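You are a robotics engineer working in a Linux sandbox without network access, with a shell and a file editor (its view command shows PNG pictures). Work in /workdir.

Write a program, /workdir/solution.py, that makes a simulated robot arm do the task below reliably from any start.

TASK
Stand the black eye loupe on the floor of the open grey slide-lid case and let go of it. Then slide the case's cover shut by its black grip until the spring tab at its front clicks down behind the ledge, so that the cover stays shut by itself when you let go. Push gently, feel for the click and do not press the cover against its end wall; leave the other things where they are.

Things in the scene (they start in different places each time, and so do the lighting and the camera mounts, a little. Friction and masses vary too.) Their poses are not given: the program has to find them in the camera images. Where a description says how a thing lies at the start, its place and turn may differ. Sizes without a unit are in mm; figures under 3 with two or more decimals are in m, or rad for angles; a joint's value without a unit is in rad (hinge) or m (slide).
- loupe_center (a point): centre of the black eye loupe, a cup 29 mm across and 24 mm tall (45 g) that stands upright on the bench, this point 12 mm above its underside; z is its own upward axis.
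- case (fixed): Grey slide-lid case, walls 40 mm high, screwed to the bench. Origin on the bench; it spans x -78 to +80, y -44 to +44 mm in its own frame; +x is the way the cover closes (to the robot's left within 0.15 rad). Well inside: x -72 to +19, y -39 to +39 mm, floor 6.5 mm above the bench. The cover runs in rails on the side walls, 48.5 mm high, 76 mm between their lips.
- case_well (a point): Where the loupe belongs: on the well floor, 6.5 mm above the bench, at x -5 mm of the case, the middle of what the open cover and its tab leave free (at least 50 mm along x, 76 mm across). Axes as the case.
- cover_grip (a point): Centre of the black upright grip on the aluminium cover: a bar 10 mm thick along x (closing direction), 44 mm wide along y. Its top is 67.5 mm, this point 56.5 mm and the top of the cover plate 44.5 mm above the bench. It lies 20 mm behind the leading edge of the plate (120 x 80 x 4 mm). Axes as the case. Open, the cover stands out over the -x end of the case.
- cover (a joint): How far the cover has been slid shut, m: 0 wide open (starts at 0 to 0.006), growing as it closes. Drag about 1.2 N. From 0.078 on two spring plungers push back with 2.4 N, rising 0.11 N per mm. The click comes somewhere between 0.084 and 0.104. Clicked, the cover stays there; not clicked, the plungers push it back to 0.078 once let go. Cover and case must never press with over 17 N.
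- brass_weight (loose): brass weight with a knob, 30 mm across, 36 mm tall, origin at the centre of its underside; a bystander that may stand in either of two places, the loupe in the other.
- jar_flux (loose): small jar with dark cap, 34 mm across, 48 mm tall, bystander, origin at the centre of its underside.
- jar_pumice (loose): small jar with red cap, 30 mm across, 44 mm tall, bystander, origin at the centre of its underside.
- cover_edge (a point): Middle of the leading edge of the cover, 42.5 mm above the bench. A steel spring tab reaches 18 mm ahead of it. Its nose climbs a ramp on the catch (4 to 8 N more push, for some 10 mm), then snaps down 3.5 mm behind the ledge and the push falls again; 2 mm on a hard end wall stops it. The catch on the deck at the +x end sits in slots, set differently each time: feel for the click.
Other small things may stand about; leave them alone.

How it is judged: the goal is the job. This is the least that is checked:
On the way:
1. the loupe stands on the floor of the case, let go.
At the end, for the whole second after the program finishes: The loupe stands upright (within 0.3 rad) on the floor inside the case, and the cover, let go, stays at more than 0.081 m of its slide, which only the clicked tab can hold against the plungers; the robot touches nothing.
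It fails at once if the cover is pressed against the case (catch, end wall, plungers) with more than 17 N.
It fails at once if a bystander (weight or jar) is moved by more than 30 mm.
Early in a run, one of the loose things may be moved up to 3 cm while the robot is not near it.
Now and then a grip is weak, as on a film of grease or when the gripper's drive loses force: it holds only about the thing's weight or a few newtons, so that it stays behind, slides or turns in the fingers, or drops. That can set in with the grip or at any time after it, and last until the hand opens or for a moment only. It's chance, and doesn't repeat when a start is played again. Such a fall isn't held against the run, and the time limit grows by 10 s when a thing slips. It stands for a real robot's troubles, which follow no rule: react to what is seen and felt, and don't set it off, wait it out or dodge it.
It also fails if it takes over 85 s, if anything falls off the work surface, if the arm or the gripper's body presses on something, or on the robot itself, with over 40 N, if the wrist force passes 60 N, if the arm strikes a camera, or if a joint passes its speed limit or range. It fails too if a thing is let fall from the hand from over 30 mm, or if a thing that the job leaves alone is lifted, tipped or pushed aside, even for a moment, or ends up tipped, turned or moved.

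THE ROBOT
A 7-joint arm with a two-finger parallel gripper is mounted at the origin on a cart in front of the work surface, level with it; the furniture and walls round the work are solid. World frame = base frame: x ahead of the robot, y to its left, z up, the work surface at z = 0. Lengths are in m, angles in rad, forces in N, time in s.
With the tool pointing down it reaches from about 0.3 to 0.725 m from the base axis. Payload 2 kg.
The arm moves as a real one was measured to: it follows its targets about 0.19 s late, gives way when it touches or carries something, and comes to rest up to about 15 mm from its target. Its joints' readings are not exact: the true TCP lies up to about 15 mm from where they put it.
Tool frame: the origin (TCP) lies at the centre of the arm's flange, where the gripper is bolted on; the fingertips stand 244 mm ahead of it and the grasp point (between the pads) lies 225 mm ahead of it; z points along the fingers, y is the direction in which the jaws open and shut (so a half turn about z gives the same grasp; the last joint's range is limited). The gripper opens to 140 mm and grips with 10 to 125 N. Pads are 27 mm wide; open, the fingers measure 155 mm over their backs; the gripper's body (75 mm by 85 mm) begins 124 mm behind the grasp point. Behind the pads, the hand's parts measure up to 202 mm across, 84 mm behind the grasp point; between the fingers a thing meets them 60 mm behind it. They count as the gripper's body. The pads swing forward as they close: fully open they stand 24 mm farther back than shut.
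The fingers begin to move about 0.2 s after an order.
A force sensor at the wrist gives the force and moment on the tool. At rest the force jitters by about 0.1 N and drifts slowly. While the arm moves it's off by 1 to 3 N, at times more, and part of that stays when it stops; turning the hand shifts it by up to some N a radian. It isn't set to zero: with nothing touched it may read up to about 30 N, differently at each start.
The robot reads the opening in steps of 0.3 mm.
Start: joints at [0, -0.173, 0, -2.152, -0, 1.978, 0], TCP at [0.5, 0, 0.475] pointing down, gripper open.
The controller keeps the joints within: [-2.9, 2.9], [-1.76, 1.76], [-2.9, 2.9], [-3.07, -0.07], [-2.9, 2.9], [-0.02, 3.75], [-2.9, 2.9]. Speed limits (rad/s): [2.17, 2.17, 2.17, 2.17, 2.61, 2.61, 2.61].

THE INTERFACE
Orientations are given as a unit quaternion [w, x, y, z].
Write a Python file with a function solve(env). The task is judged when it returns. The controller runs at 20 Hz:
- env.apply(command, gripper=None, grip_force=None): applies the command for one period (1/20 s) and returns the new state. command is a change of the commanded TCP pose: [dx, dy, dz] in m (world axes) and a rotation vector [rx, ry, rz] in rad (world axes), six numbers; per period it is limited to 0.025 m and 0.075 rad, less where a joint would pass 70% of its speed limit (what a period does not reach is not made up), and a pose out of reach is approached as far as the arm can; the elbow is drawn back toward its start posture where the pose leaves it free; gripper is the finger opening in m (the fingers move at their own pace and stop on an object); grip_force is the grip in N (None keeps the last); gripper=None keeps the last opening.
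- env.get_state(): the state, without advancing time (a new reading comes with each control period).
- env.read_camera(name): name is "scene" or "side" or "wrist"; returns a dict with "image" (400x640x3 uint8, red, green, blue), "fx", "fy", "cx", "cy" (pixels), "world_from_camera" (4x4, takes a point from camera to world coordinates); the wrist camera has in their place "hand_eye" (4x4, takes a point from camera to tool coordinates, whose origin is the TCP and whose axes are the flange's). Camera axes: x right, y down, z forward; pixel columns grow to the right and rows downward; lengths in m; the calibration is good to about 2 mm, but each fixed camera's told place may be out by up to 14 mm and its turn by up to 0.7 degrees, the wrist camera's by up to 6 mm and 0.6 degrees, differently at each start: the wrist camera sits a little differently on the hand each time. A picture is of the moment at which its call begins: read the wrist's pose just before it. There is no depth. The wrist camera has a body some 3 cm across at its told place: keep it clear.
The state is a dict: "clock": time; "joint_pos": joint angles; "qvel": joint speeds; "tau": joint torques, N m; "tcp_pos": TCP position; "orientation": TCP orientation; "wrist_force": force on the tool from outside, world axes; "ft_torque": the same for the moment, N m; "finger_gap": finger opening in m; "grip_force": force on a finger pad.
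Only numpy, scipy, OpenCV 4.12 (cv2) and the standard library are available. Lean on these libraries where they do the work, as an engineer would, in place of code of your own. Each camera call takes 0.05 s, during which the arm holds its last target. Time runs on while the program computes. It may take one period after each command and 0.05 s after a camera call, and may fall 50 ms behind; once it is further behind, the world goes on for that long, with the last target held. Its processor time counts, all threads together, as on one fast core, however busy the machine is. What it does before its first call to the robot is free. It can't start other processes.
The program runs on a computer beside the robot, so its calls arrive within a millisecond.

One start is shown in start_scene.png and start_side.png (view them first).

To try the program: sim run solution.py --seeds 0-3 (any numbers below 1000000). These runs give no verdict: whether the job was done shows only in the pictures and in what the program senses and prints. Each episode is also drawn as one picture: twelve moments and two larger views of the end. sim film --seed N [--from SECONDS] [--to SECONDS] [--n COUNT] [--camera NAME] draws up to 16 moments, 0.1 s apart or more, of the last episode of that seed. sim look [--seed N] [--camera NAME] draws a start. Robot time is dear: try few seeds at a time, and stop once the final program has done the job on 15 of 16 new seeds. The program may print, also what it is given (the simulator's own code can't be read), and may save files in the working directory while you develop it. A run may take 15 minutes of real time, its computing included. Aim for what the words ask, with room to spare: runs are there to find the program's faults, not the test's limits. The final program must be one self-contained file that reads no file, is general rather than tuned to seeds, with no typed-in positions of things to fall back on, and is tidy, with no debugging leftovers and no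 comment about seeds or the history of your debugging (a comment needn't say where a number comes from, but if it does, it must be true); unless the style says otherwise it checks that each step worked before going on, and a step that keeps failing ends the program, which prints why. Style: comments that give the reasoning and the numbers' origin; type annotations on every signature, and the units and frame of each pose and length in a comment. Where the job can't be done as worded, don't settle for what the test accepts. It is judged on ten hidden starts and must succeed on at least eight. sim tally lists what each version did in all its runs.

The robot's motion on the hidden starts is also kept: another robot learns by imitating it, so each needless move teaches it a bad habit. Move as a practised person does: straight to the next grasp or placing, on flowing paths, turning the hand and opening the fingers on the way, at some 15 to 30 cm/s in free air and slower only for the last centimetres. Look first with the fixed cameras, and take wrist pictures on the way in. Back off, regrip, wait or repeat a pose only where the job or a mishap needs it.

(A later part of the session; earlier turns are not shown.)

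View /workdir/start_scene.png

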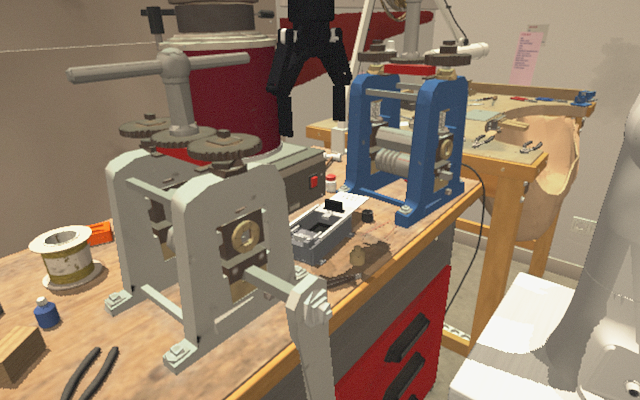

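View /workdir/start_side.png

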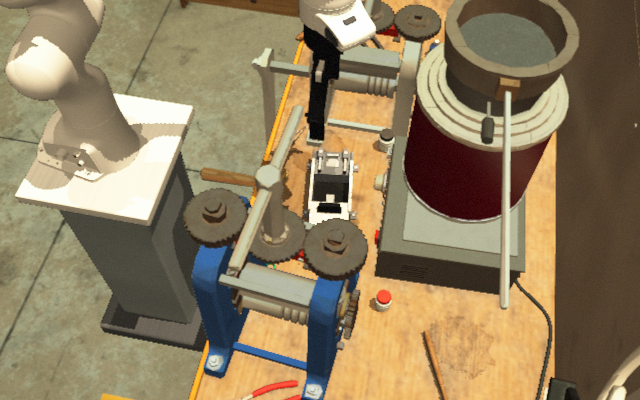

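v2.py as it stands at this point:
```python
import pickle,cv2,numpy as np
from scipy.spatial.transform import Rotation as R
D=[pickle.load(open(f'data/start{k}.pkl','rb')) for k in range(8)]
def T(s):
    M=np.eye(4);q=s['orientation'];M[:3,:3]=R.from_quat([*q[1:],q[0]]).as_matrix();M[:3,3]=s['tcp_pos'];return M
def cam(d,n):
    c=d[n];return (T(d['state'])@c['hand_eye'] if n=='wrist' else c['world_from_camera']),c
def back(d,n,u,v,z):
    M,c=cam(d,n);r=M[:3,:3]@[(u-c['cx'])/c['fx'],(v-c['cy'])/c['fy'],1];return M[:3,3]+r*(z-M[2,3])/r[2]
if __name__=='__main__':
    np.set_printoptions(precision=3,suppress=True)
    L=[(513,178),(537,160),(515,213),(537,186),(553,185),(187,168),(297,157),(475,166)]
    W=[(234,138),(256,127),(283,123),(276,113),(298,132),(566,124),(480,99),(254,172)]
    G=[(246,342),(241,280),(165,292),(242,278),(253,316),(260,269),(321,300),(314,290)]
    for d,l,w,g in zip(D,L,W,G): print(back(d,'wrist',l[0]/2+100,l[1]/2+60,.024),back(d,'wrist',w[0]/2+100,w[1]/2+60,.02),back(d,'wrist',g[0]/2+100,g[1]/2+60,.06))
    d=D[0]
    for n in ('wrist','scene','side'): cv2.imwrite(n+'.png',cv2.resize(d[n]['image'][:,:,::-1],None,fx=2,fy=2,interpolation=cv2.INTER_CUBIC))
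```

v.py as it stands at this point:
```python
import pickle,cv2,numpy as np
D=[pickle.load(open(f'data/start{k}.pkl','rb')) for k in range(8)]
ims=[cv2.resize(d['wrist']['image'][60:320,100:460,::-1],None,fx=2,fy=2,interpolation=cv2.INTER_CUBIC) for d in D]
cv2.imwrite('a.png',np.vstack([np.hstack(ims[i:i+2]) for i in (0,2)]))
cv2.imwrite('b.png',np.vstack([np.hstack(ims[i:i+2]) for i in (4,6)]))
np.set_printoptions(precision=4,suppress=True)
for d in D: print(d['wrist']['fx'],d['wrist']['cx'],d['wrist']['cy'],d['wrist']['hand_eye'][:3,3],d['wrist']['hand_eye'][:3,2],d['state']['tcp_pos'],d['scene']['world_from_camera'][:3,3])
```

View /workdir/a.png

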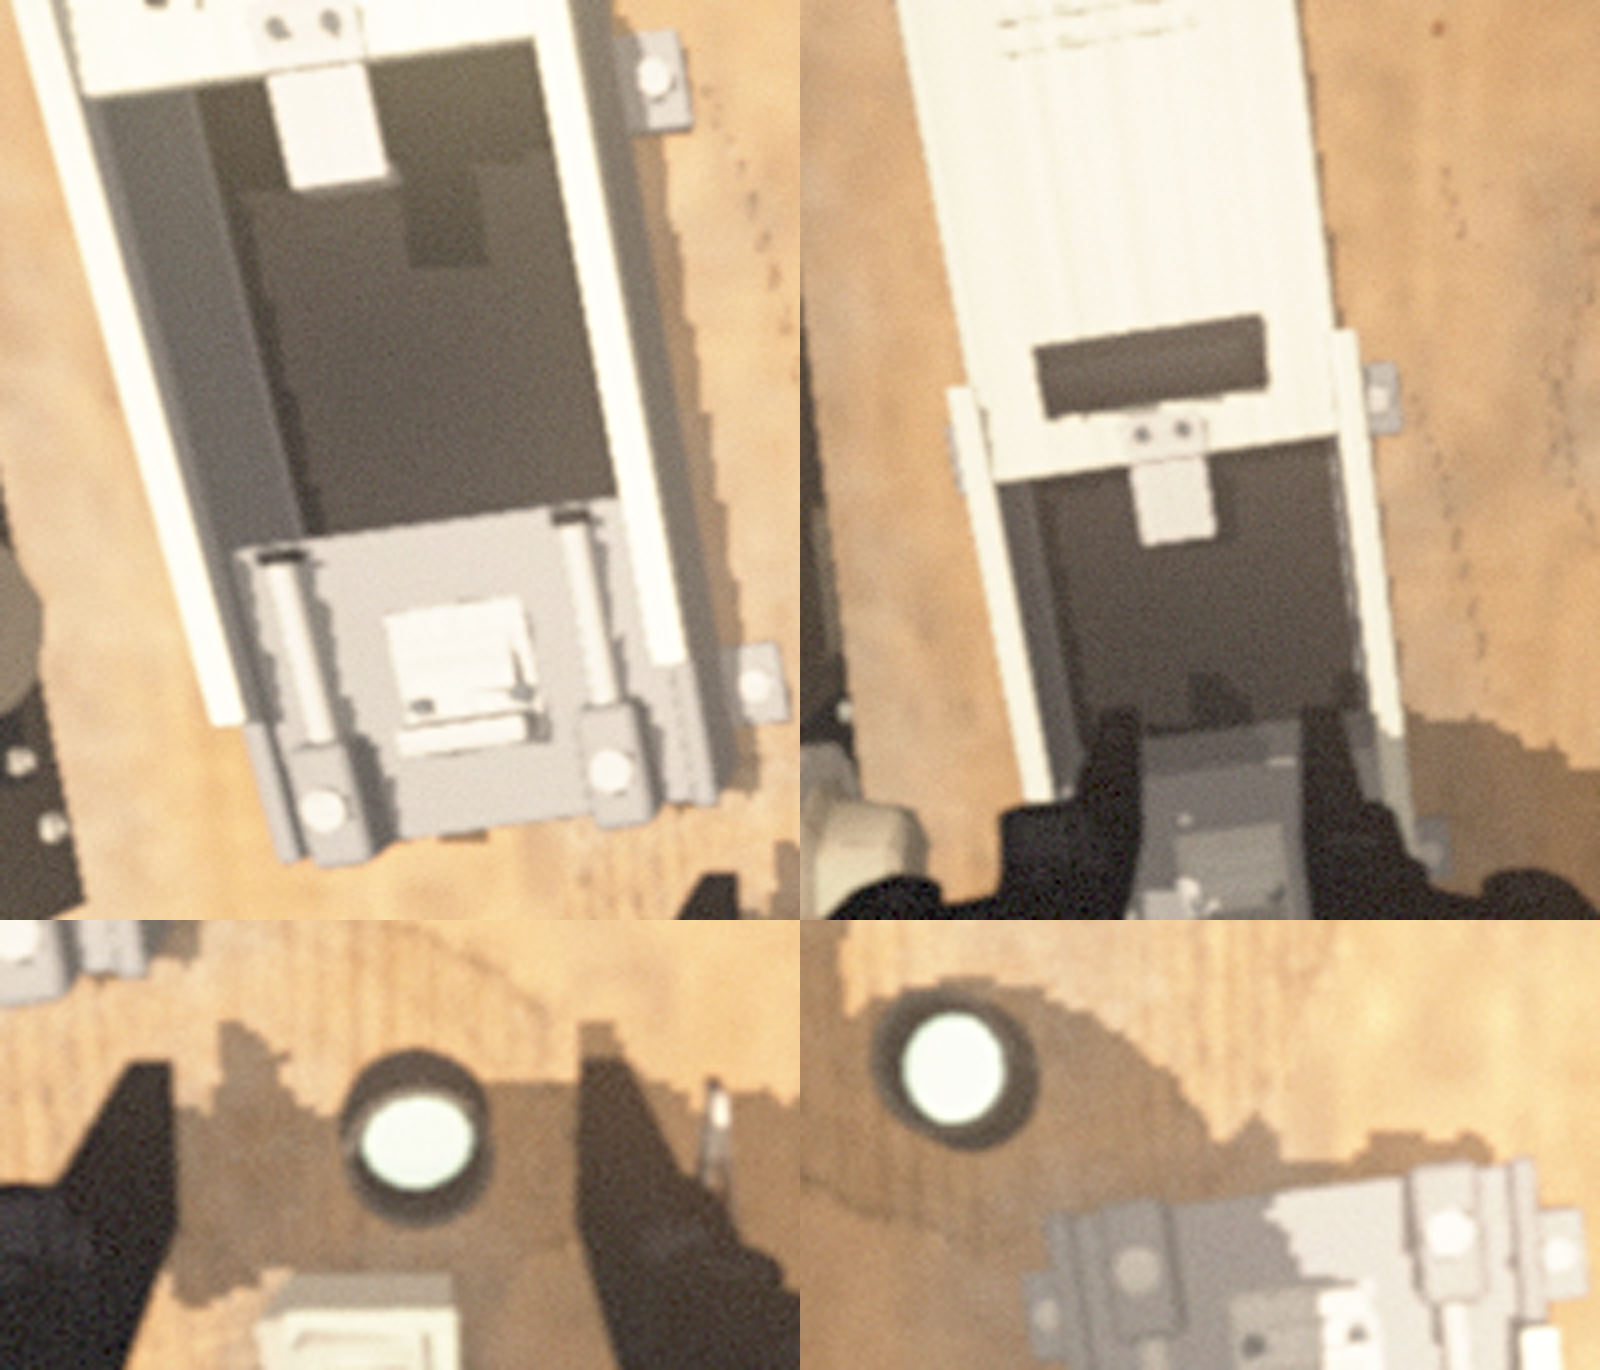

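```bash
cd /workdir; cat > v6.py <<'E'
from v2 import *
np.set_printoptions(precision=1,suppress=True,linewidth=200)
from scipy.optimize import least_squares
log,pics,sc,sd=pickle.load(open('data/p1.pkl','rb'))
def P(k,X,dz=0):
    s,c=pics[k];M=np.linalg.inv(T(s)@c['hand_eye']);x=M[:3,:3]@X+M[:3,3];return np.array([c['fx']*x[0]/x[2]+c['cx'],c['fy']*x[1]/x[2]+c['cy']])
def a(u,v): return np.array([90+(u+.5)/4-.5,(v+.5)/4-.5])
def b(u,v): return np.array([210+(u-800+.5)/4-.5,40+(v+.5)/4-.5])
def W(p,X): return R.from_euler('z',p[3]).apply(np.array(X)*1e-3)+p[:3]
def B(k,p,uv,z):
    s,c=pics[k];M=T(s)@c['hand_eye'];r=M[:3,:3]@[(uv[0]-c['cx'])/c['fx'],(uv[1]-c['cy'])/c['fy'],1];x=M[:3,3]+r*(z*1e-3+p[2]-M[2,3])/r[2]
    return R.from_euler('z',-p[3]).apply(x-p[:3])*1e3
# view 16
obs=[([-54,-38,48.5],None)]
def res(p):
    o=[]
    o+=[B(16,p,b(990,480),48.5)[1]+38,B(16,p,b(1050,790),48.5)[1]+38,B(16,p,b(1340,440),48.5)[1]-38,B(16,p,b(1378,730),48.5)[1]-38]
    o+=[B(16,p,b(1060,474),44.5)[0]+54,B(16,p,b(1280,443),44.5)[0]+54]
    return o
p=least_squares(res,[.55,-.06,0,1.7]).x;print(p*1e3,res(p))
for n,u,v,z in [('rail end in',970,386,48.5),('rail end out',948,390,48.5),('rail end out',1354,328,48.5),('rail out',1025,790,48.5),('rail out',1401,730,48.5),('tab',1142,546,45),('tab',1216,536,45),('grip',1033,347,44.5),('grip',1262,314,44.5),('grip',1046,418,67.5),('grip',1269,388,67.5),('cover',898,0,44.5),('cover',1297,0,44.5),('deck',1220,727,34)]: print(n,B(16,p,b(u,v),z))
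def res(p):
    o=[]
    o+=[B(15,p,a(82,100),48.5)[1]+38,B(15,p,a(243,720),48.5)[1]+38,B(15,p,a(534,40),48.5)[1]-38,B(15,p,a(652,662),48.5)[1]-38]
    o+=[B(15,p,a(150,90),44.5)[0]+54,B(15,p,a(480,46),44.5)[0]+54]
    return o
p=least_squares(res,[.55,-.06,0,1.7]).x;print(p*1e3,res(p))
for n,u,v,z in [('rail end out',213,726,48.5),('rail end out',686,660,48.5),('tab',295,190,45),('tab',388,176,45),('deck',430,522,30),('deck',430,522,34),('deck',430,522,40),('end',480,826,34),('wall end',280,862,40),('wall end',700,803,40),('lug',790,718,3),('lug',778,645,3),('lug',690,128,3),('lug',678,30,3)]: print(n,B(15,p,a(u,v),z))
d=D[0]
for u,v in [(735,48),(672,85)]: print(back(d,'side',u/2,v/2,.53)*1e3)
E
python3 v6.py
```

```text
[ 550.2  -49.6    4.8 1710.5] [np.float64(-0.05772327450407033), np.float64(0.0586651729032468), np.float64(-0.06326999802765698), np.float64(0.0623280994843185), np.float64(-0.16997047837617174), np.float64(0.16997047840992963)]
rail end in [-75.6 -38.5  48.5]
rail end out [-75.5 -43.3  48.5]
rail end out [-75.5  43.8  48.5]
rail out [ 15.4 -43.6  48.5]
rail out [13.2 43.2 48.5]
tab [-35.9  -8.2  45. ]
tab [-35.8   8.4  45. ]
grip [-81.7 -24.4  44.5]
grip [-81.3  25.2  44.5]
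grip [-67.  -20.2  67.5]
grip [-66.3  24.5  67.5]
cover [-153.1  -39.    44.5]
cover [-140.8   40.9   44.5]
deck [11.1  1.7 34. ]
[ 551.   -46.4    4.6 1705.1] [np.float64(0.19002358240433637), np.float64(-0.18511634529376408), np.float64(-0.31724894451241425), np.float64(0.31234170735653777), np.float64(-0.23045488434768657), np.float64(0.23045488423070282)]
rail end out [ 52.1 -43.9  48.5]
rail end out [51.7 44.5 48.5]
tab [-35.9  -8.   45. ]
tab [-36.    8.1  45. ]
deck [20.7 -3.1 30. ]
deck [20.8 -1.7 34. ]
deck [21.1  0.6 40. ]
end [80.6 -5.  34. ]
wall end [ 81.2 -43.   40. ]
wall end [80.5 40.7 40. ]
lug [72.  56.6  3. ]
lug [55.6 56.5  3. ]
lug [-49.1  55.4   3. ]
lug [-66.7  56.1   3. ]
[585.9 -82.1 530. ]
[ 547.4 -123.4  530. ]
```

```bash
cd /workdir; cat > vision.py <<'E'
from __future__ import annotations

from dataclasses import dataclass
from typing import Any, Callable, Optional

import cv2
import numpy as np
from scipy.spatial.transform import Rotation

Array = np.ndarray
MM = 1e-3

# ---------------------------------------------------------------------------------------
# Geometry. Lengths in m. "World" is the base frame as the joint readings put it; its error
# cancels, because things and fingertips are both measured with the wrist camera.
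# A case pose is [x, y, z, yaw, slide]: origin in world (z = the bench), yaw of its +x axis
# about world z in rad, and the cover's slide in m.
# ---------------------------------------------------------------------------------------
# Hand, tool frame (task sheet).
TIP_Z = 244 * MM            # flange to fingertips, jaws shut
PAD_HALF = 13.5 * MM        # half the pads' width
FINGER = 7.5 * MM           # finger thickness: (155 - 140) / 2
# Loupe (task sheet; the lens was measured in wrist pictures).
LOUPE_R, LOUPE_H = 14.5 * MM, 24 * MM
LENS_R, LENS_Z = 9.3 * MM, 21 * MM
WEIGHT_R = 15 * MM
# Case, case frame (task sheet, unless marked as measured in wrist pictures).
CASE_X0, CASE_X1, CASE_HALF = -78 * MM, 80 * MM, 44 * MM
WELL_X1, FLOOR_Z = 19 * MM, 6.5 * MM
LIP_Y, RAIL_Z = 38 * MM, 48.5 * MM
RAIL_X1, DECK_Z = 50 * MM, 34 * MM          # measured
EDGE_X = -56 * MM                           # measured: the cover's leading edge at slide 0
COVER_LEN, COVER_HALF, COVER_Z = 120 * MM, 40 * MM, 44.5 * MM
TAB_LEN, TAB_HALF = 18 * MM, 8 * MM         # the width is measured
GRIP_X, GRIP_HALF_X, GRIP_HALF_Y, GRIP_TOP = EDGE_X - 20 * MM, 5 * MM, 22 * MM, 67.5 * MM


def turn(yaw: float) -> Array:
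    """Rotation matrix for yaw (rad) about z."""
    c, s = np.cos(yaw), np.sin(yaw)
    return np.array([[c, -s, 0.0], [s, c, 0.0], [0.0, 0.0, 1.0]])


def from_case(case: Array, points: Any) -> Array:
    """Case-frame points (m) in the world frame."""
    return np.asarray(points) @ turn(case[3]).T + case[:3]


def to_case(case: Array, points: Any) -> Array:
    """World points (m) in the case frame."""
    return (np.asarray(points) - case[:3]) @ turn(case[3])


def tool_rotation(state: dict) -> Rotation:
    """The measured orientation, world from tool."""
    return Rotation.from_quat(np.roll(state["orientation"], -1))


def tip_reach(gap: float) -> float:
    """Flange to fingertips (m) at an opening (m): the pads swing on an arc, 24 mm in all."""
    return TIP_Z - 24 * MM * (gap / 0.14) ** 2.4


class View:
    """One wrist picture with the pose it was taken from."""

    def __init__(self, shot: dict, state: dict, mount_error: Array) -> None:
        """mount_error: correction to the camera's told place on the hand, tool frame, m."""
        self.image = shot["image"]
        # Blue parts metal from wood best; the root evens out sunlit and shaded edges.
        self.tone = cv2.GaussianBlur(np.sqrt(self.image[:, :, 2] / np.float32(255)), (0, 0), 0.7)
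        self.focal = np.array([shot["fx"], shot["fy"]])
        self.centre = np.array([shot["cx"], shot["cy"]])
        self.gap = state["finger_gap"]
        self.tool = tool_rotation(state).as_matrix()
        self.flange = np.asarray(state["tcp_pos"])
        hand_eye = np.asarray(shot["hand_eye"])
        self.axes = self.tool @ hand_eye[:3, :3]                            # world from camera
        self.eye = self.from_tool(hand_eye[:3, 3] + mount_error)            # world, m

    def from_tool(self, points: Any) -> Array:
        """Tool-frame points (m) in the world frame."""
        return np.asarray(points) @ self.tool.T + self.flange

    def project(self, points: Array) -> Array:
        """World points (m) as pixels."""
        local = (points - self.eye) @ self.axes
        return local[..., :2] / local[..., 2:] * self.focal + self.centre

    def clear_mask(self) -> Array:
        """1 where the picture shows the scene, 0 where the hand may hide it."""
        mask = np.ones(self.tone.shape, np.float32)
        half, tip = self.gap / 2, tip_reach(self.gap)
        # Each finger: the pad, and the links that widen from 55 mm behind its tip; 2 mm spare.
        for side in (-1, 1):
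            for box in ([(half - 2 * MM, tip + 2 * MM), (half + 10 * MM, tip + 2 * MM),
                         (half - 2 * MM, tip - 70 * MM), (half + 14 * MM, tip - 70 * MM)],
                        [(half - 2 * MM, tip - 55 * MM), (half + 48 * MM, tip - 55 * MM),
                         (0.0, 90 * MM), (90 * MM, 90 * MM)]):
                corners = [(x, side * y, z) for x in (-16 * MM, 16 * MM) for y, z in box]
                pixels = self.project(self.from_tool(corners)).round().astype(np.int32)
                cv2.fillConvexPoly(mask, cv2.convexHull(pixels), 0.0)
        return mask


def sample(image: Array, pixels: Array) -> Array:
    """The image at a 2-D grid of pixel positions; 0 outside the picture."""
    return cv2.remap(image, pixels.astype(np.float32), None, cv2.INTER_LINEAR)


def plane_grid(middle: Array, half_x: int, half_y: int, step: float, yaw: float = 0.0) -> Array:
    """Level grid of world points round `middle`, `step` m apart; columns run along `yaw`."""
    x, y = np.meshgrid(np.arange(-half_x, half_x + 1), np.arange(-half_y, half_y + 1))
    return np.stack([x, y, 0 * x], axis=-1) * step @ turn(yaw).T + middle


def segment(start: Any, end: Any, bright: Any, count: int) -> Array:
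    """Edge samples as rows [point, unit direction along it, direction to its bright side]."""
    start, end = np.asarray(start, float), np.asarray(end, float)
    along = (end - start) / np.linalg.norm(end - start)
    return np.hstack([np.linspace(start, end, count), np.tile([*along, *bright], (count, 1))])


def fit_edges(view: View, visible: Optional[Array], edges: Array,
              place: Callable[[Array, Array], Array], guess: Array, spread: Array,
              reaches: tuple[int, ...]) -> tuple[Array, Array]:
    """Pull a model's edges onto the dark-to-bright steps in a picture.

    place(parameters, model points) gives world points; `spread` is the uncertainty of
    `guess`; `reaches` are the search distances in pixels, one for each pass.
    Returns the parameters and, per sample, 1 (edge found), 0 (not found) or NaN (hidden).
    """
    points, value = edges[:, :3], guess.copy()
    for reach in reaches:
        pixels = view.project(place(value, points))
        along = view.project(place(value, points + MM * edges[:, 3:6])) - pixels
        bright = view.project(place(value, points + MM * edges[:, 6:9])) - pixels
        normal = along[:, ::-1] * [1, -1] / np.linalg.norm(along, axis=1, keepdims=True)
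        normal *= np.sign(np.sum(normal * bright, axis=1, keepdims=True))
        offsets = np.arange(-reach - 1, reach + 1.01, 0.5)
        probes = pixels[:, None] + offsets[None, :, None] * normal[:, None]
        profile = sample(view.tone, probes)
        slope = profile[:, 2:] - profile[:, :-2]
        best = 1 + np.argmax(slope[:, 1:-1] * np.exp(-0.5 * (offsets[2:-2] / reach) ** 2), axis=1)
        before, peak, after = (slope[np.arange(len(best)), best + k] for k in (-1, 0, 1))
        vertex = np.clip(0.5 * (after - before) / np.maximum(2 * peak - before - after, 1e-6), -1, 1)
        miss = offsets[best + 1] + 0.5 * vertex
        seen = sample(np.ones_like(view.tone) if visible is None else visible, probes).min(axis=1) > 0.99
        strength = seen * np.clip((peak - 0.015) / 0.04, 0, 1)      # 0.015 is the noise floor
        # Jacobian in pixels per `spread`, so that the prior is the unit matrix.
        jacobian = np.stack([
            np.sum((view.project(place(value + 0.01 * step, points)) - pixels) * normal, axis=1) * 100
            for step in np.diag(spread)], axis=1)
        prior, change = (guess - value) / spread, np.zeros(len(value))
        for scale in (reach, reach / 2, reach / 4, 0.6):            # Cauchy weights, tightening
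            weight = strength / (1 + ((miss - jacobian @ change) / max(scale, 0.6)) ** 2)
            change = np.linalg.solve(jacobian.T * weight @ jacobian + np.eye(len(value)),
                                     jacobian.T @ (weight * miss) + prior)
        value = value + change * spread
    found = (np.abs(miss - jacobian @ change) < 1.2) & (strength > 0.2)
    return value, np.where(seen, found, np.nan)


def share(found: Array, least: int) -> float:
    """The share of the visible edge samples that were found, counting at least `least`."""
    return float(np.nansum(found) / max(np.sum(~np.isnan(found)), least))


def find_mount_error(view: View) -> tuple[Array, float]:
    """Error of the camera's told place (tool frame, m), from the outline of the fingertips."""
    inner, tip, x = view.gap / 2, tip_reach(view.gap), PAD_HALF
    outer = inner + FINGER
    edges = np.vstack([segment(*spec) for s in (-1, 1) for spec in (
        ((-x, s * (inner + MM), tip), (-x, s * (outer - MM), tip), (-1, 0, 0), 6),
        ((-x + 2 * MM, s * inner, tip), (x - 2 * MM, s * inner, tip), (0, -s, 0), 12),
        ((-x, s * outer, tip - 2 * MM), (-x, s * outer, tip - 40 * MM), (0, s, 0), 12),
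        ((x, s * inner, tip - 2 * MM), (x, s * inner, tip - 40 * MM), (0, -s, 0), 12))])
    # Coarse search over the told 6 mm and 0.6 degrees (2.4 mm at the tips), by contrast.
    shifts = plane_grid(np.zeros(3), 10, 10, MM).reshape(-1, 1, 3)
    dark, light = (sample(view.tone, view.project(view.from_tool(edges[:, :3] + k * edges[:, 6:] - shifts)))
                   for k in (-2.5 * MM, 2.5 * MM))
    guess = shifts[np.argmax(np.minimum(light - dark, 0.2).sum(axis=1)), 0]
    error, found = fit_edges(view, None, edges, lambda e, p: view.from_tool(p - e),
                             guess, np.full(3, 5 * MM), (5, 3, 2))
    return error, share(found, 1)


def case_edges(slide: float, eye: Array) -> tuple[Array, Array]:
    """Edge samples of the case (case frame, cover at slide 0), and which ride on the cover.

    `eye` is the camera in the case frame (m): it decides which edges form the outline.
    """
    edge, rear, z = EDGE_X, EDGE_X - COVER_LEN, COVER_Z
    fixed, moving = [], []
    for s in (-1, 1):
        fixed.append(segment((CASE_X0 + 4 * MM, s * CASE_HALF, RAIL_Z),
                             (RAIL_X1 - 3 * MM, s * CASE_HALF, RAIL_Z), (0, -s, 0), 20))
        fixed.append(segment((RAIL_X1, s * 40 * MM, RAIL_Z), (RAIL_X1, s * 42 * MM, RAIL_Z), (-1, 0, 0), 2))
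        fixed.append(segment((CASE_X0, s * 42 * MM, RAIL_Z), (CASE_X0, s * 43 * MM, RAIL_Z), (1, 0, 0), 2))
        if slide < 0.09:
            moving.append(segment((rear + 3 * MM, s * COVER_HALF, z),
                                  (CASE_X0 - slide - 3 * MM, s * COVER_HALF, z), (0, -s, 0),
                                  2 + int(150 * (0.09 - slide))))
        if slide < 0.05:        # the well is open
            fixed.append(segment((edge + slide + 4 * MM, s * LIP_Y, RAIL_Z),
                                 (WELL_X1 - 3 * MM, s * LIP_Y, RAIL_Z), (0, s, 0), 14))
            fixed.append(segment((WELL_X1, s * 2 * MM, DECK_Z), (WELL_X1, s * 24 * MM, DECK_Z), (1, 0, 0), 8))
            moving.append(segment((edge + 3 * MM, s * TAB_HALF, z),
                                  (edge + TAB_LEN - 2 * MM, s * TAB_HALF, z), (0, -s, 0), 4))
            moving.append(segment((edge + TAB_LEN, s * MM, z), (edge + TAB_LEN, s * 6 * MM, z), (-1, 0, 0), 3))
        moving.append(segment((edge, s * 12 * MM, z), (edge, s * 34 * MM, z), (-1, 0, 0), 7))
        # The grip's outline is its foot where a face is turned to the camera, else its top.
        top = z if s * (eye[0] - GRIP_X - slide) > 30 * MM else GRIP_TOP - 3 * MM
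        x = GRIP_X + s * (GRIP_HALF_X + (0 if top == z else 1.5 * MM))
        moving.append(segment((x, -18 * MM, top), (x, 18 * MM, top), (s, 0, 0), 8))
    moving.append(segment((rear, -36 * MM, z), (rear, 36 * MM, z), (1, 0, 0), 12))
    fixed.append(segment((CASE_X1, -18 * MM, DECK_Z), (CASE_X1, 18 * MM, DECK_Z), (-1, 0, 0), 8))
    rides = np.repeat([0.0, 1.0], [sum(map(len, fixed)), sum(map(len, moving))])
    return np.vstack(fixed + moving), rides


def refine_case(view: View, guess: Array, spread: Array,
                reaches: tuple[int, ...] = (6, 3, 2)) -> tuple[Array, float]:
    """The case pose that fits a picture, near `guess`, and the share of edges found."""
    edges, rides = case_edges(guess[4], to_case(guess, view.eye))
    shift = np.outer(rides, [1, 0, 0])
    case, found = fit_edges(view, view.clear_mask(), edges,
                            lambda c, p: from_case(c, p + c[4] * shift), guess, spread, reaches)
    return case, share(found, 80)


def find_case(view: View) -> tuple[Array, float]:
    """Search the bench below the hand for the open case; returns its pose and the fit."""
    step = 2.5 * MM
    x, y, _ = np.moveaxis(plane_grid(np.zeros(3), 76, 22, step), -1, 0)
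    y, edge = np.abs(y), EDGE_X + 3 * MM
    template = np.full(x.shape, 0.65, np.float32)       # typical tones: wood, then the parts
    for x0, x1, half, tone in ((CASE_X0, CASE_X1, CASE_HALF, 0.8), (CASE_X0, RAIL_X1, CASE_HALF, 0.95),
                               (edge, RAIL_X1, LIP_Y, 0.8), (edge, WELL_X1, LIP_Y, 0.3),
                               (edge - COVER_LEN, edge, COVER_HALF, 0.95), (edge, edge + TAB_LEN, TAB_HALF, 0.9),
                               (edge - 27 * MM, edge - 13 * MM, GRIP_HALF_Y, 0.25)):
        template[(x > x0) & (x < x1) & (y < half)] = tone
    template = template[:, 24:114]                      # x from -130 to +93 mm
    visible = view.clear_mask()
    tone = view.tone * visible + 0.7 * (1 - visible)
    middle, best = np.array([*view.flange[:2], COVER_Z]), (-1.0, np.zeros(5))
    for yaw in np.pi / 2 + np.linspace(-0.15, 0.15, 5):     # the told range of the case's turn
        grid = plane_grid(middle, 130, 80, step, yaw)
        match = cv2.matchTemplate(sample(tone, view.project(grid)), template, cv2.TM_CCOEFF_NORMED)
        _, score, _, (column, row) = cv2.minMaxLoc(match)
        if score > best[0]:
            best = score, np.array([*grid[row + 22, column + 76 - 24, :2], 0.0, yaw, 3 * MM])
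    return refine_case(view, best[1], np.array([0.01, 0.01, 0.01, 0.1, 0.003]), (6, 4, 3, 2))


def ring(radius: float, count: int) -> Array:
    """Points on a level circle round the origin, m."""
    angle = np.linspace(0, 2 * np.pi, count, endpoint=False)
    return radius * np.stack([np.cos(angle), np.sin(angle), 0 * angle], axis=1)


def find_lens(view: View, around: Array, radius: float) -> tuple[Array, float]:
    """Look for the loupe's bright lens in its black rim within `radius` (m) of `around`.

    `around` is the expected centre of the loupe's underside (world, m). Returns the found
    one, at the same height, and the contrast between the lens and the rim.
    """
    step = MM if radius < 0.06 else 1.5 * MM
    margin = int(14 * MM / step)
    half = int(radius / step) + margin
    grid = plane_grid(around + [0, 0, LENS_Z], half, half, step)
    flat = sample(view.tone, view.project(grid))

    def circle(r: float, count: int) -> Array:
        shifts = (ring(r, count)[:, :2] / step).round().astype(int) + margin
        size = len(flat) - 2 * margin
        return np.sort([flat[j:j + size, i:i + size] for i, j in shifts], axis=0)

    # The darkest of the lens against the third brightest of the rim, which may have glints.
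    contrast = np.minimum(circle(5.5 * MM, 8)[0], circle(0.0, 1)[0]) - circle(12 * MM, 16)[-3]
    _, score, _, (column, row) = cv2.minMaxLoc(contrast)
    peak = grid[row + margin, column + margin]
    # The centroid of the bright patch is finer than the grid.
    patch = plane_grid(peak, 24, 24, 0.5 * MM)
    tone = sample(view.tone, view.project(patch))
    lit = (tone > tone[20:29, 20:29].mean() - score / 2) & (np.linalg.norm(patch - peak, axis=2) < 12 * MM)
    centre = patch[lit].mean(axis=0) if lit.any() else peak
    return centre - [0, 0, LENS_Z], float(score)
E
cat > t1.py <<'E'
import pickle,time,sys
from vision import *
np.set_printoptions(precision=1,suppress=True,linewidth=200)
D=[pickle.load(open(f'data/start{k}.pkl','rb')) for k in range(8)]
items=[(f'p{k}',d['wrist'],d['state']) for k,d in enumerate(D)]
for s in range(10,58): items.append((s,dict(D[0]['wrist'],image=cv2.imread(f'looks/w{s}.png')[:,:,::-1].copy()),D[0]['state']))
def draw(v,case,l,f=2):
    im=cv2.resize(v.image[:,:,::-1],None,fx=f,fy=f,interpolation=cv2.INTER_CUBIC)
    e,r=case_edges(case[4],to_case(case,v.eye))
    P=[from_case(case,e[:,:3]+case[4]*np.outer(r,[1,0,0]))]
    if l is not None: P+=[l+ring(LOUPE_R,16),l+ring(LOUPE_R,16)+[0,0,LOUPE_H]]
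    P+=[v.from_tool([(x,s*y,tip_reach(v.gap)) for x in(-PAD_HALF,PAD_HALF) for s in(-1,1) for y in(v.gap/2,v.gap/2+FINGER)])]
    for p in v.project(np.vstack(P)): cv2.circle(im,tuple((((p+.5)*f-.5)*8).astype(int)),8,(0,0,255),-1,cv2.LINE_AA,3)
    cs,_=cv2.findContours((1-v.clear_mask()).astype(np.uint8),0,1);cv2.drawContours(im,[c*f for c in cs],-1,(0,255,0))
    return im
if __name__=='__main__':
  ims=[];E=[]
  for n,sh,st in items:
    t=time.process_time();e,g=find_mount_error(View(sh,st,np.zeros(3)));v=View(sh,st,e);t1=time.process_time()
    c,q=find_case(v);t2=time.process_time();l,sc=find_lens(v,np.array([.5,0,c[2]]),.25);t3=time.process_time()
    print(n,e*1e3,round(g,2),c*1e3,round(q,2),l[:2]*1e3,to_case(c,l)[:2]*1e3,round(sc,2),np.array([t1-t,t2-t1,t3-t2])*1e3);E.append([*e,*c])
    ims.append(draw(v,c,l)[180:580,240:880])
  print(np.mean(E,0)*1e3,np.std(E,0)*1e3)
  cv2.imwrite('a.png',np.vstack([np.hstack(ims[i:i+3]) for i in range(6,18,3)]))
E
export OMP_NUM_THREADS=1; python3 t1.py
```

View /workdir/a.png

```text
p0 [-4.  -2.7  2.6] 0.56 [ 547.7  -54.9    8.  1705.4    2.5] 0.95 [451.7  53.8] [120.6  80.6] 0.41 [ 21.4  38.3 112.4]
p1 [-1.5  1.3  3.8] 0.65 [ 516.4  -60.8    8.8 1592.6    6.7] 0.86 [442.2  65.7] [128.   71.4] 0.46 [14.6 31.3 32.7]
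p2 [-5.8  2.8  0.8] 0.6 [ 533.5 -111.6    8.7 1439.     4.5] 0.92 [474.2  50.9] [153.3  80.1] 0.35 [11.4 32.5 33.5]
p3 [-4.4  2.5  2.4] 0.64 [ 524.1  -58.    12.4 1427.1    2.5] 0.87 [455.9  64.7] [111.6  85.1] 0.37 [12.2 35.  35.2]
p4 [-0.3  1.5 -2.9] 0.63 [ 554.1  -58.3   11.4 1444.2    6.6] 0.87 [460.3  78.1] [123.5 110.3] 0.27 [13.2 33.7 32.1]
p5 [ 2.7  3.1 -0.6] 0.65 [ 520.7  -47.4   11.8 1497.1    3.8] 0.75 [ 451.7 -175.5] [-132.9   59.4] 0.37 [11.6 33.  38.1]
p6 [-2.3  3.   5.7] 0.58 [ 533.2   -6.2   10.  1530.9    2.3] 0.82 [438.1 -98.1] [-95.6  91.3] 0.36 [12.9 30.  34. ]
p7 [-2.4  0.2  3.4] 0.65 [ 530.8   -9.3    7.6 1489.7    1.9] 0.9 [444.9  25. ] [27.3 88.3] 0.49 [11.  28.8 35.8]
10 [-4.9 -2.6 -1.2] 0.56 [ 558.1  -59.4   11.  1465.5    6.3] 0.9 [474.8  76.4] [126.2  97.1] 0.41 [12.4 28.6 32. ]
11 [-6.1  4.2 -0.6] 0.67 [ 523.5    6.5    7.8 1422.5    2.5] 0.94 [ 412.3 -209.5] [-230.1   78.1] 0.03 [11.5 29.8 35.8]
12 [0.2 0.7 5.5] 0.63 [ 529.8  -77.    15.5 1468.1    7.9] 0.73 [494.9  68.5] [141.2  49.5] 0.46 [12.5 33.7 37.3]
13 [-1.5  4.8  3. ] 0.71 [ 558.3    4.7    8.1 1492.4    6. ] 0.9 [424.2  69.9] [ 54.5 138.8] 0.36 [12.1 33.8 45.1]
14 [-3.9  2.4  1.4] 0.62 [ 526.7  -12.1    6.6 1675.2    5.5] 0.91 [ 474.5 -170.7] [-152.3   68.4] 0.3 [12.2 32.8 45.7]
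15 [-1.3 -4.   4.9] 0.75 [ 533.2  -65.2   11.1 1428.4    6.6] 0.86 [ 459.  -179.3] [-123.4   57.3] 0.24 [14.1 44.8 71.7]
16 [-4.9  0.9  4. ] 0.63 [ 543.3  -98.4    8.7 1516.8    2.9] 0.9 [465.4  -0.5] [93.6 83. ] 0.44 [18.6 48.4 56.9]
17 [2.3 1.  5.9] 0.67 [ 561.9  -92.3    8.5 1518.5    3.4] 0.86 [ 568.1 -142.9] [-50.3  -8.8] 0.37 [19.6 49.8 53.8]
18 [-5.3  2.3  5. ] 0.7 [ 541.    -2.4    7.4 1436.6    5.4] 0.93 [ 456.  -105.3] [-113.4   70.5] 0.39 [18.4 51.  56. ]
19 [-2.1 -1.3  1.3] 0.67 [ 498.4   17.6    6.4 1424.7    1.4] 0.91 [ 408.6 -212.8] [-241.    55.2] 0.03 [19.6 43.7 48.3]
20 [-1.6  1.5  3.2] 0.73 [ 496.1  -16.9    6.7 1574.7    4.4] 0.9 [ 422.2 -162.2] [-145.    74.4] 0.32 [15.5 44.  50. ]
21 [0.6 2.3 3.5] 0.5 [ 554.2  -15.5    8.7 1443.1    5.4] 0.85 [451.6 -52.3] [-49.6  97.1] 0.35 [16.8 43.7 49.8]
22 [-3.4  2.6 -0.4] 0.54 [ 534.5  -91.8    6.6 1616.2    2. ] 0.81 [442.9 -82.4] [13.6 91. ] 0.48 [15.7 50.3 57. ]
23 [-3.5  2.4  6.1] 0.63 [ 548.4  -66.3   10.7 1444.7    5.9] 0.89 [456.5  56.2] [109.9 106.5] 0.37 [20.9 50.4 58.1]
24 [ 3.7 -3.3  0.2] 0.56 [ 505.8  -83.5   13.1 1570.1    5. ] 0.77 [435.9  86.2] [169.7  70. ] 0.39 [18.1 46.5 52.8]
25 [-3.7 -2.7  2. ] 0.58 [ 502.7 -108.7    9.7 1530.9    2.6] 0.84 [455.4  33.2] [140.   52.9] 0.36 [19.9 52.2 60.6]
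26 [-6.  -0.   3.2] 0.58 [ 541.7  -94.2    9.9 1622.6    6.5] 0.75 [455.9 -59.9] [38.6 84. ] 0.34 [20.1 53.4 68.3]
27 [-0.7  5.7 -0.6] 0.58 [ 497.1 -107.     9.  1514.1    7. ] 0.82 [444.1  70.8] [174.5  63. ] 0.39 [19.7 50.4 49.9]
28 [ 1.8 -0.7 -0.4] 0.55 [ 533.1  -63.5   10.6 1424.4    4. ] 0.78 [483.   91.9] [146.5  72.3] 0.24 [18.2 46.8 80.1]
29 [-5.   2.1  4.3] 0.63 [ 526.4  -74.4    9.6 1506.8    3.1] 0.83 [441.9   9.8] [78.7 89.7] 0.44 [18.5 44.5 47.4]
30 [-4.2  1.1 -0.8] 0.56 [ 526.1  -72.4    9.7 1595.8    5. ] 0.82 [ 418.3 -135.8] [-60.7 109.4] 0.37 [15.1 43.2 51.2]
31 [1.2 6.2 1.9] 0.62 [ 524.8  -77.5    9.6 1550.1    4.8] 0.83 [468.   41.7] [118.   59.2] 0.39 [18.6 49.3 46.9]
32 [-1.   0.5  4.6] 0.57 [ 475.    10.8    7.8 1501.8    6.6] 0.79 [633.4 152. ] [ 151.8 -148.3] 0.07 [15.5 29.7 54.6]
33 [3.9 1.4 1.4] 0.55 [ 522.2  -77.5   12.1 1485.6    2.6] 0.77 [470.1  61.3] [133.9  63.7] 0.34 [14.5 46.3 51.5]
34 [-5.3 -0.1  1.9] 0.65 [ 520.5   30.7    9.5 1610.9    3.3] 0.86 [ 447.2 -102.9] [-130.5   78.6] 0.39 [20.1 46.3 50.8]
35 [-5.2  2.4 -2.6] 0.61 [ 500.8  -34.     4.1 1705.2    1.2] 0.9 [ 454.  -181.1] [-139.6   66. ] 0.35 [19.4 47.3 49.6]
36 [-0.1  3.7 -1.2] 0.56 [ 517.4  -92.7   10.8 1539.1    5.8] 0.81 [475.3  55.7] [147.   46.8] 0.35 [11.3 29.  32.8]
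37 [-2.5  0.5 -1.9] 0.61 [ 537.8   -3.5    7.  1625.7    5.1] 0.86 [435.7 -45.8] [-36.6 104.3] 0.4 [11.3 26.6 33.8]
38 [-4.5  2.6  2.4] 0.69 [ 513.6 -100.4    9.8 1600.2    4. ] 0.87 [ 424.6 -158.9] [-55.8  90.7] 0.45 [12.2 28.9 32.1]
39 [0.3 3.9 1.6] 0.61 [ 537.5  -10.4    9.1 1509.7    2.7] 0.87 [ 422.6 -131.3] [-127.7  107.3] 0.35 [11.5 40.2 42.4]
40 [-2.6 -2.7 -2.4] 0.57 [ 530.7  -63.6   11.2 1437.     4. ] 0.86 [431.3 -94.1] [-43.5  94.5] 0.47 [13.2 30.6 54.4]
41 [1.1 1.7 6.6] 0.73 [ 556.9   15.2    9.6 1665.2    5.2] 0.88 [477.8 -61.8] [-69.2  86. ] 0.48 [12.5 30.9 36. ]
42 [-2.  -0.6  1.3] 0.69 [ 513.5  -89.    12.  1628.7    3.6] 0.75 [450.6  52.3] [144.7  54.6] 0.35 [12.2 36.3 42. ]
43 [2.9 1.7 3.2] 0.58 [ 540.2  -58.4    8.6 1662.8    6.7] 0.86 [443.8 -22.7] [44.4 92.8] 0.37 [13.8 45.7 49.9]
44 [-2.7 -2.   5.4] 0.69 [ 493.8  -77.     8.4 1706.7    6.5] 0.88 [459.3  34.6] [115.2  19.1] 0.37 [17.4 46.7 50. ]
45 [-4.7  1.7 -0.2] 0.7 [ 544.   -40.7    8.5 1658.7    2.2] 0.92 [460.9 -77.1] [-29.  86.] 0.36 [17.6 44.9 52.5]
46 [3.4 0.7 1.6] 0.67 [ 520.   -70.8    9.6 1607.5    6. ] 0.85 [463.6  53.6] [126.4  51.8] 0.37 [18.8 47.5 52.7]
47 [ 0.6  1.5 -1.8] 0.6 [ 546.   -10.3    7.3 1442.8    1.6] 0.9 [465.3  37.3] [36.9 86.2] 0.46 [18.7 46.5 49.3]
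48 [ 4.1 -2.  -0.1] 0.68 [ 530.1  -23.9    7.8 1622.4    5.7] 0.82 [ 489.4 -148.7] [-122.6   47.1] 0.24 [17.4 43.4 51.4]
49 [0.9 3.5 1.2] 0.74 [ 505.4  -63.3   12.  1605.     3.6] 0.79 [441.   52.8] [118.2  60.4] 0.45 [17.6 40.7 44.7]
50 [-1.5  3.5  1.4] 0.65 [ 497.6  -64.1    7.7 1699.6    3.6] 0.84 [432.8  48.4] [119.9  49.8] 0.35 [12.7 30.  37. ]
51 [ 0.4 -0.7 -2.7] 0.58 [ 562.    -8.1    3.3 1484.5    3.8] 0.92 [ 447.2 -147.8] [-149.1  102.3] 0.39 [14.1 31.8 37.5]
52 [-5.4  0.9 -3. ] 0.62 [ 524.2  -61.5   10.8 1416.9    7. ] 0.87 [446.3  19.8] [68.4 89.4] 0.36 [11.2 32.6 64.4]
53 [ 0.5  0.4 -1.7] 0.68 [ 468.3    6.4    9.1 1690.2    2.1] 0.83 [ 411.2 -153. ] [-151.4   75.7] 0.37 [11.7 30.  41.7]
54 [-0.8 -1.8 -2.4] 0.54 [ 502.2    0.6    8.1 1583.4    5.7] 0.84 [ 442.2 -155.2] [-155.    61.9] 0.34 [11.9 34.8 63.1]
55 [1.3 0.4 5.6] 0.68 [ 534.4   17.5    8.5 1487.8    4.6] 0.87 [ 468.9 -121.6] [-144.    53.8] 0.37 [11.7 29.5 40.1]
56 [ 2.3  3.5 -1. ] 0.61 [ 537.   -63.9    9.6 1628.2    4.2] 0.86 [476.4  53. ] [120.2  53.9] 0.33 [14.1 30.6 73. ]
57 [1.5 1.  5.8] 0.58 [ 514.6    1.2    5.8 1513.1    5.3] 0.91 [ 464.4 -180.8] [-184.6   39.6] 0.18 [12.7 33.  52.4]
[  -1.4    1.1    1.6  526.3  -46.2    9.1 1544.4    4.4] [ 2.9  2.2  2.7 20.8 39.4  2.1 89.   1.7]
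```

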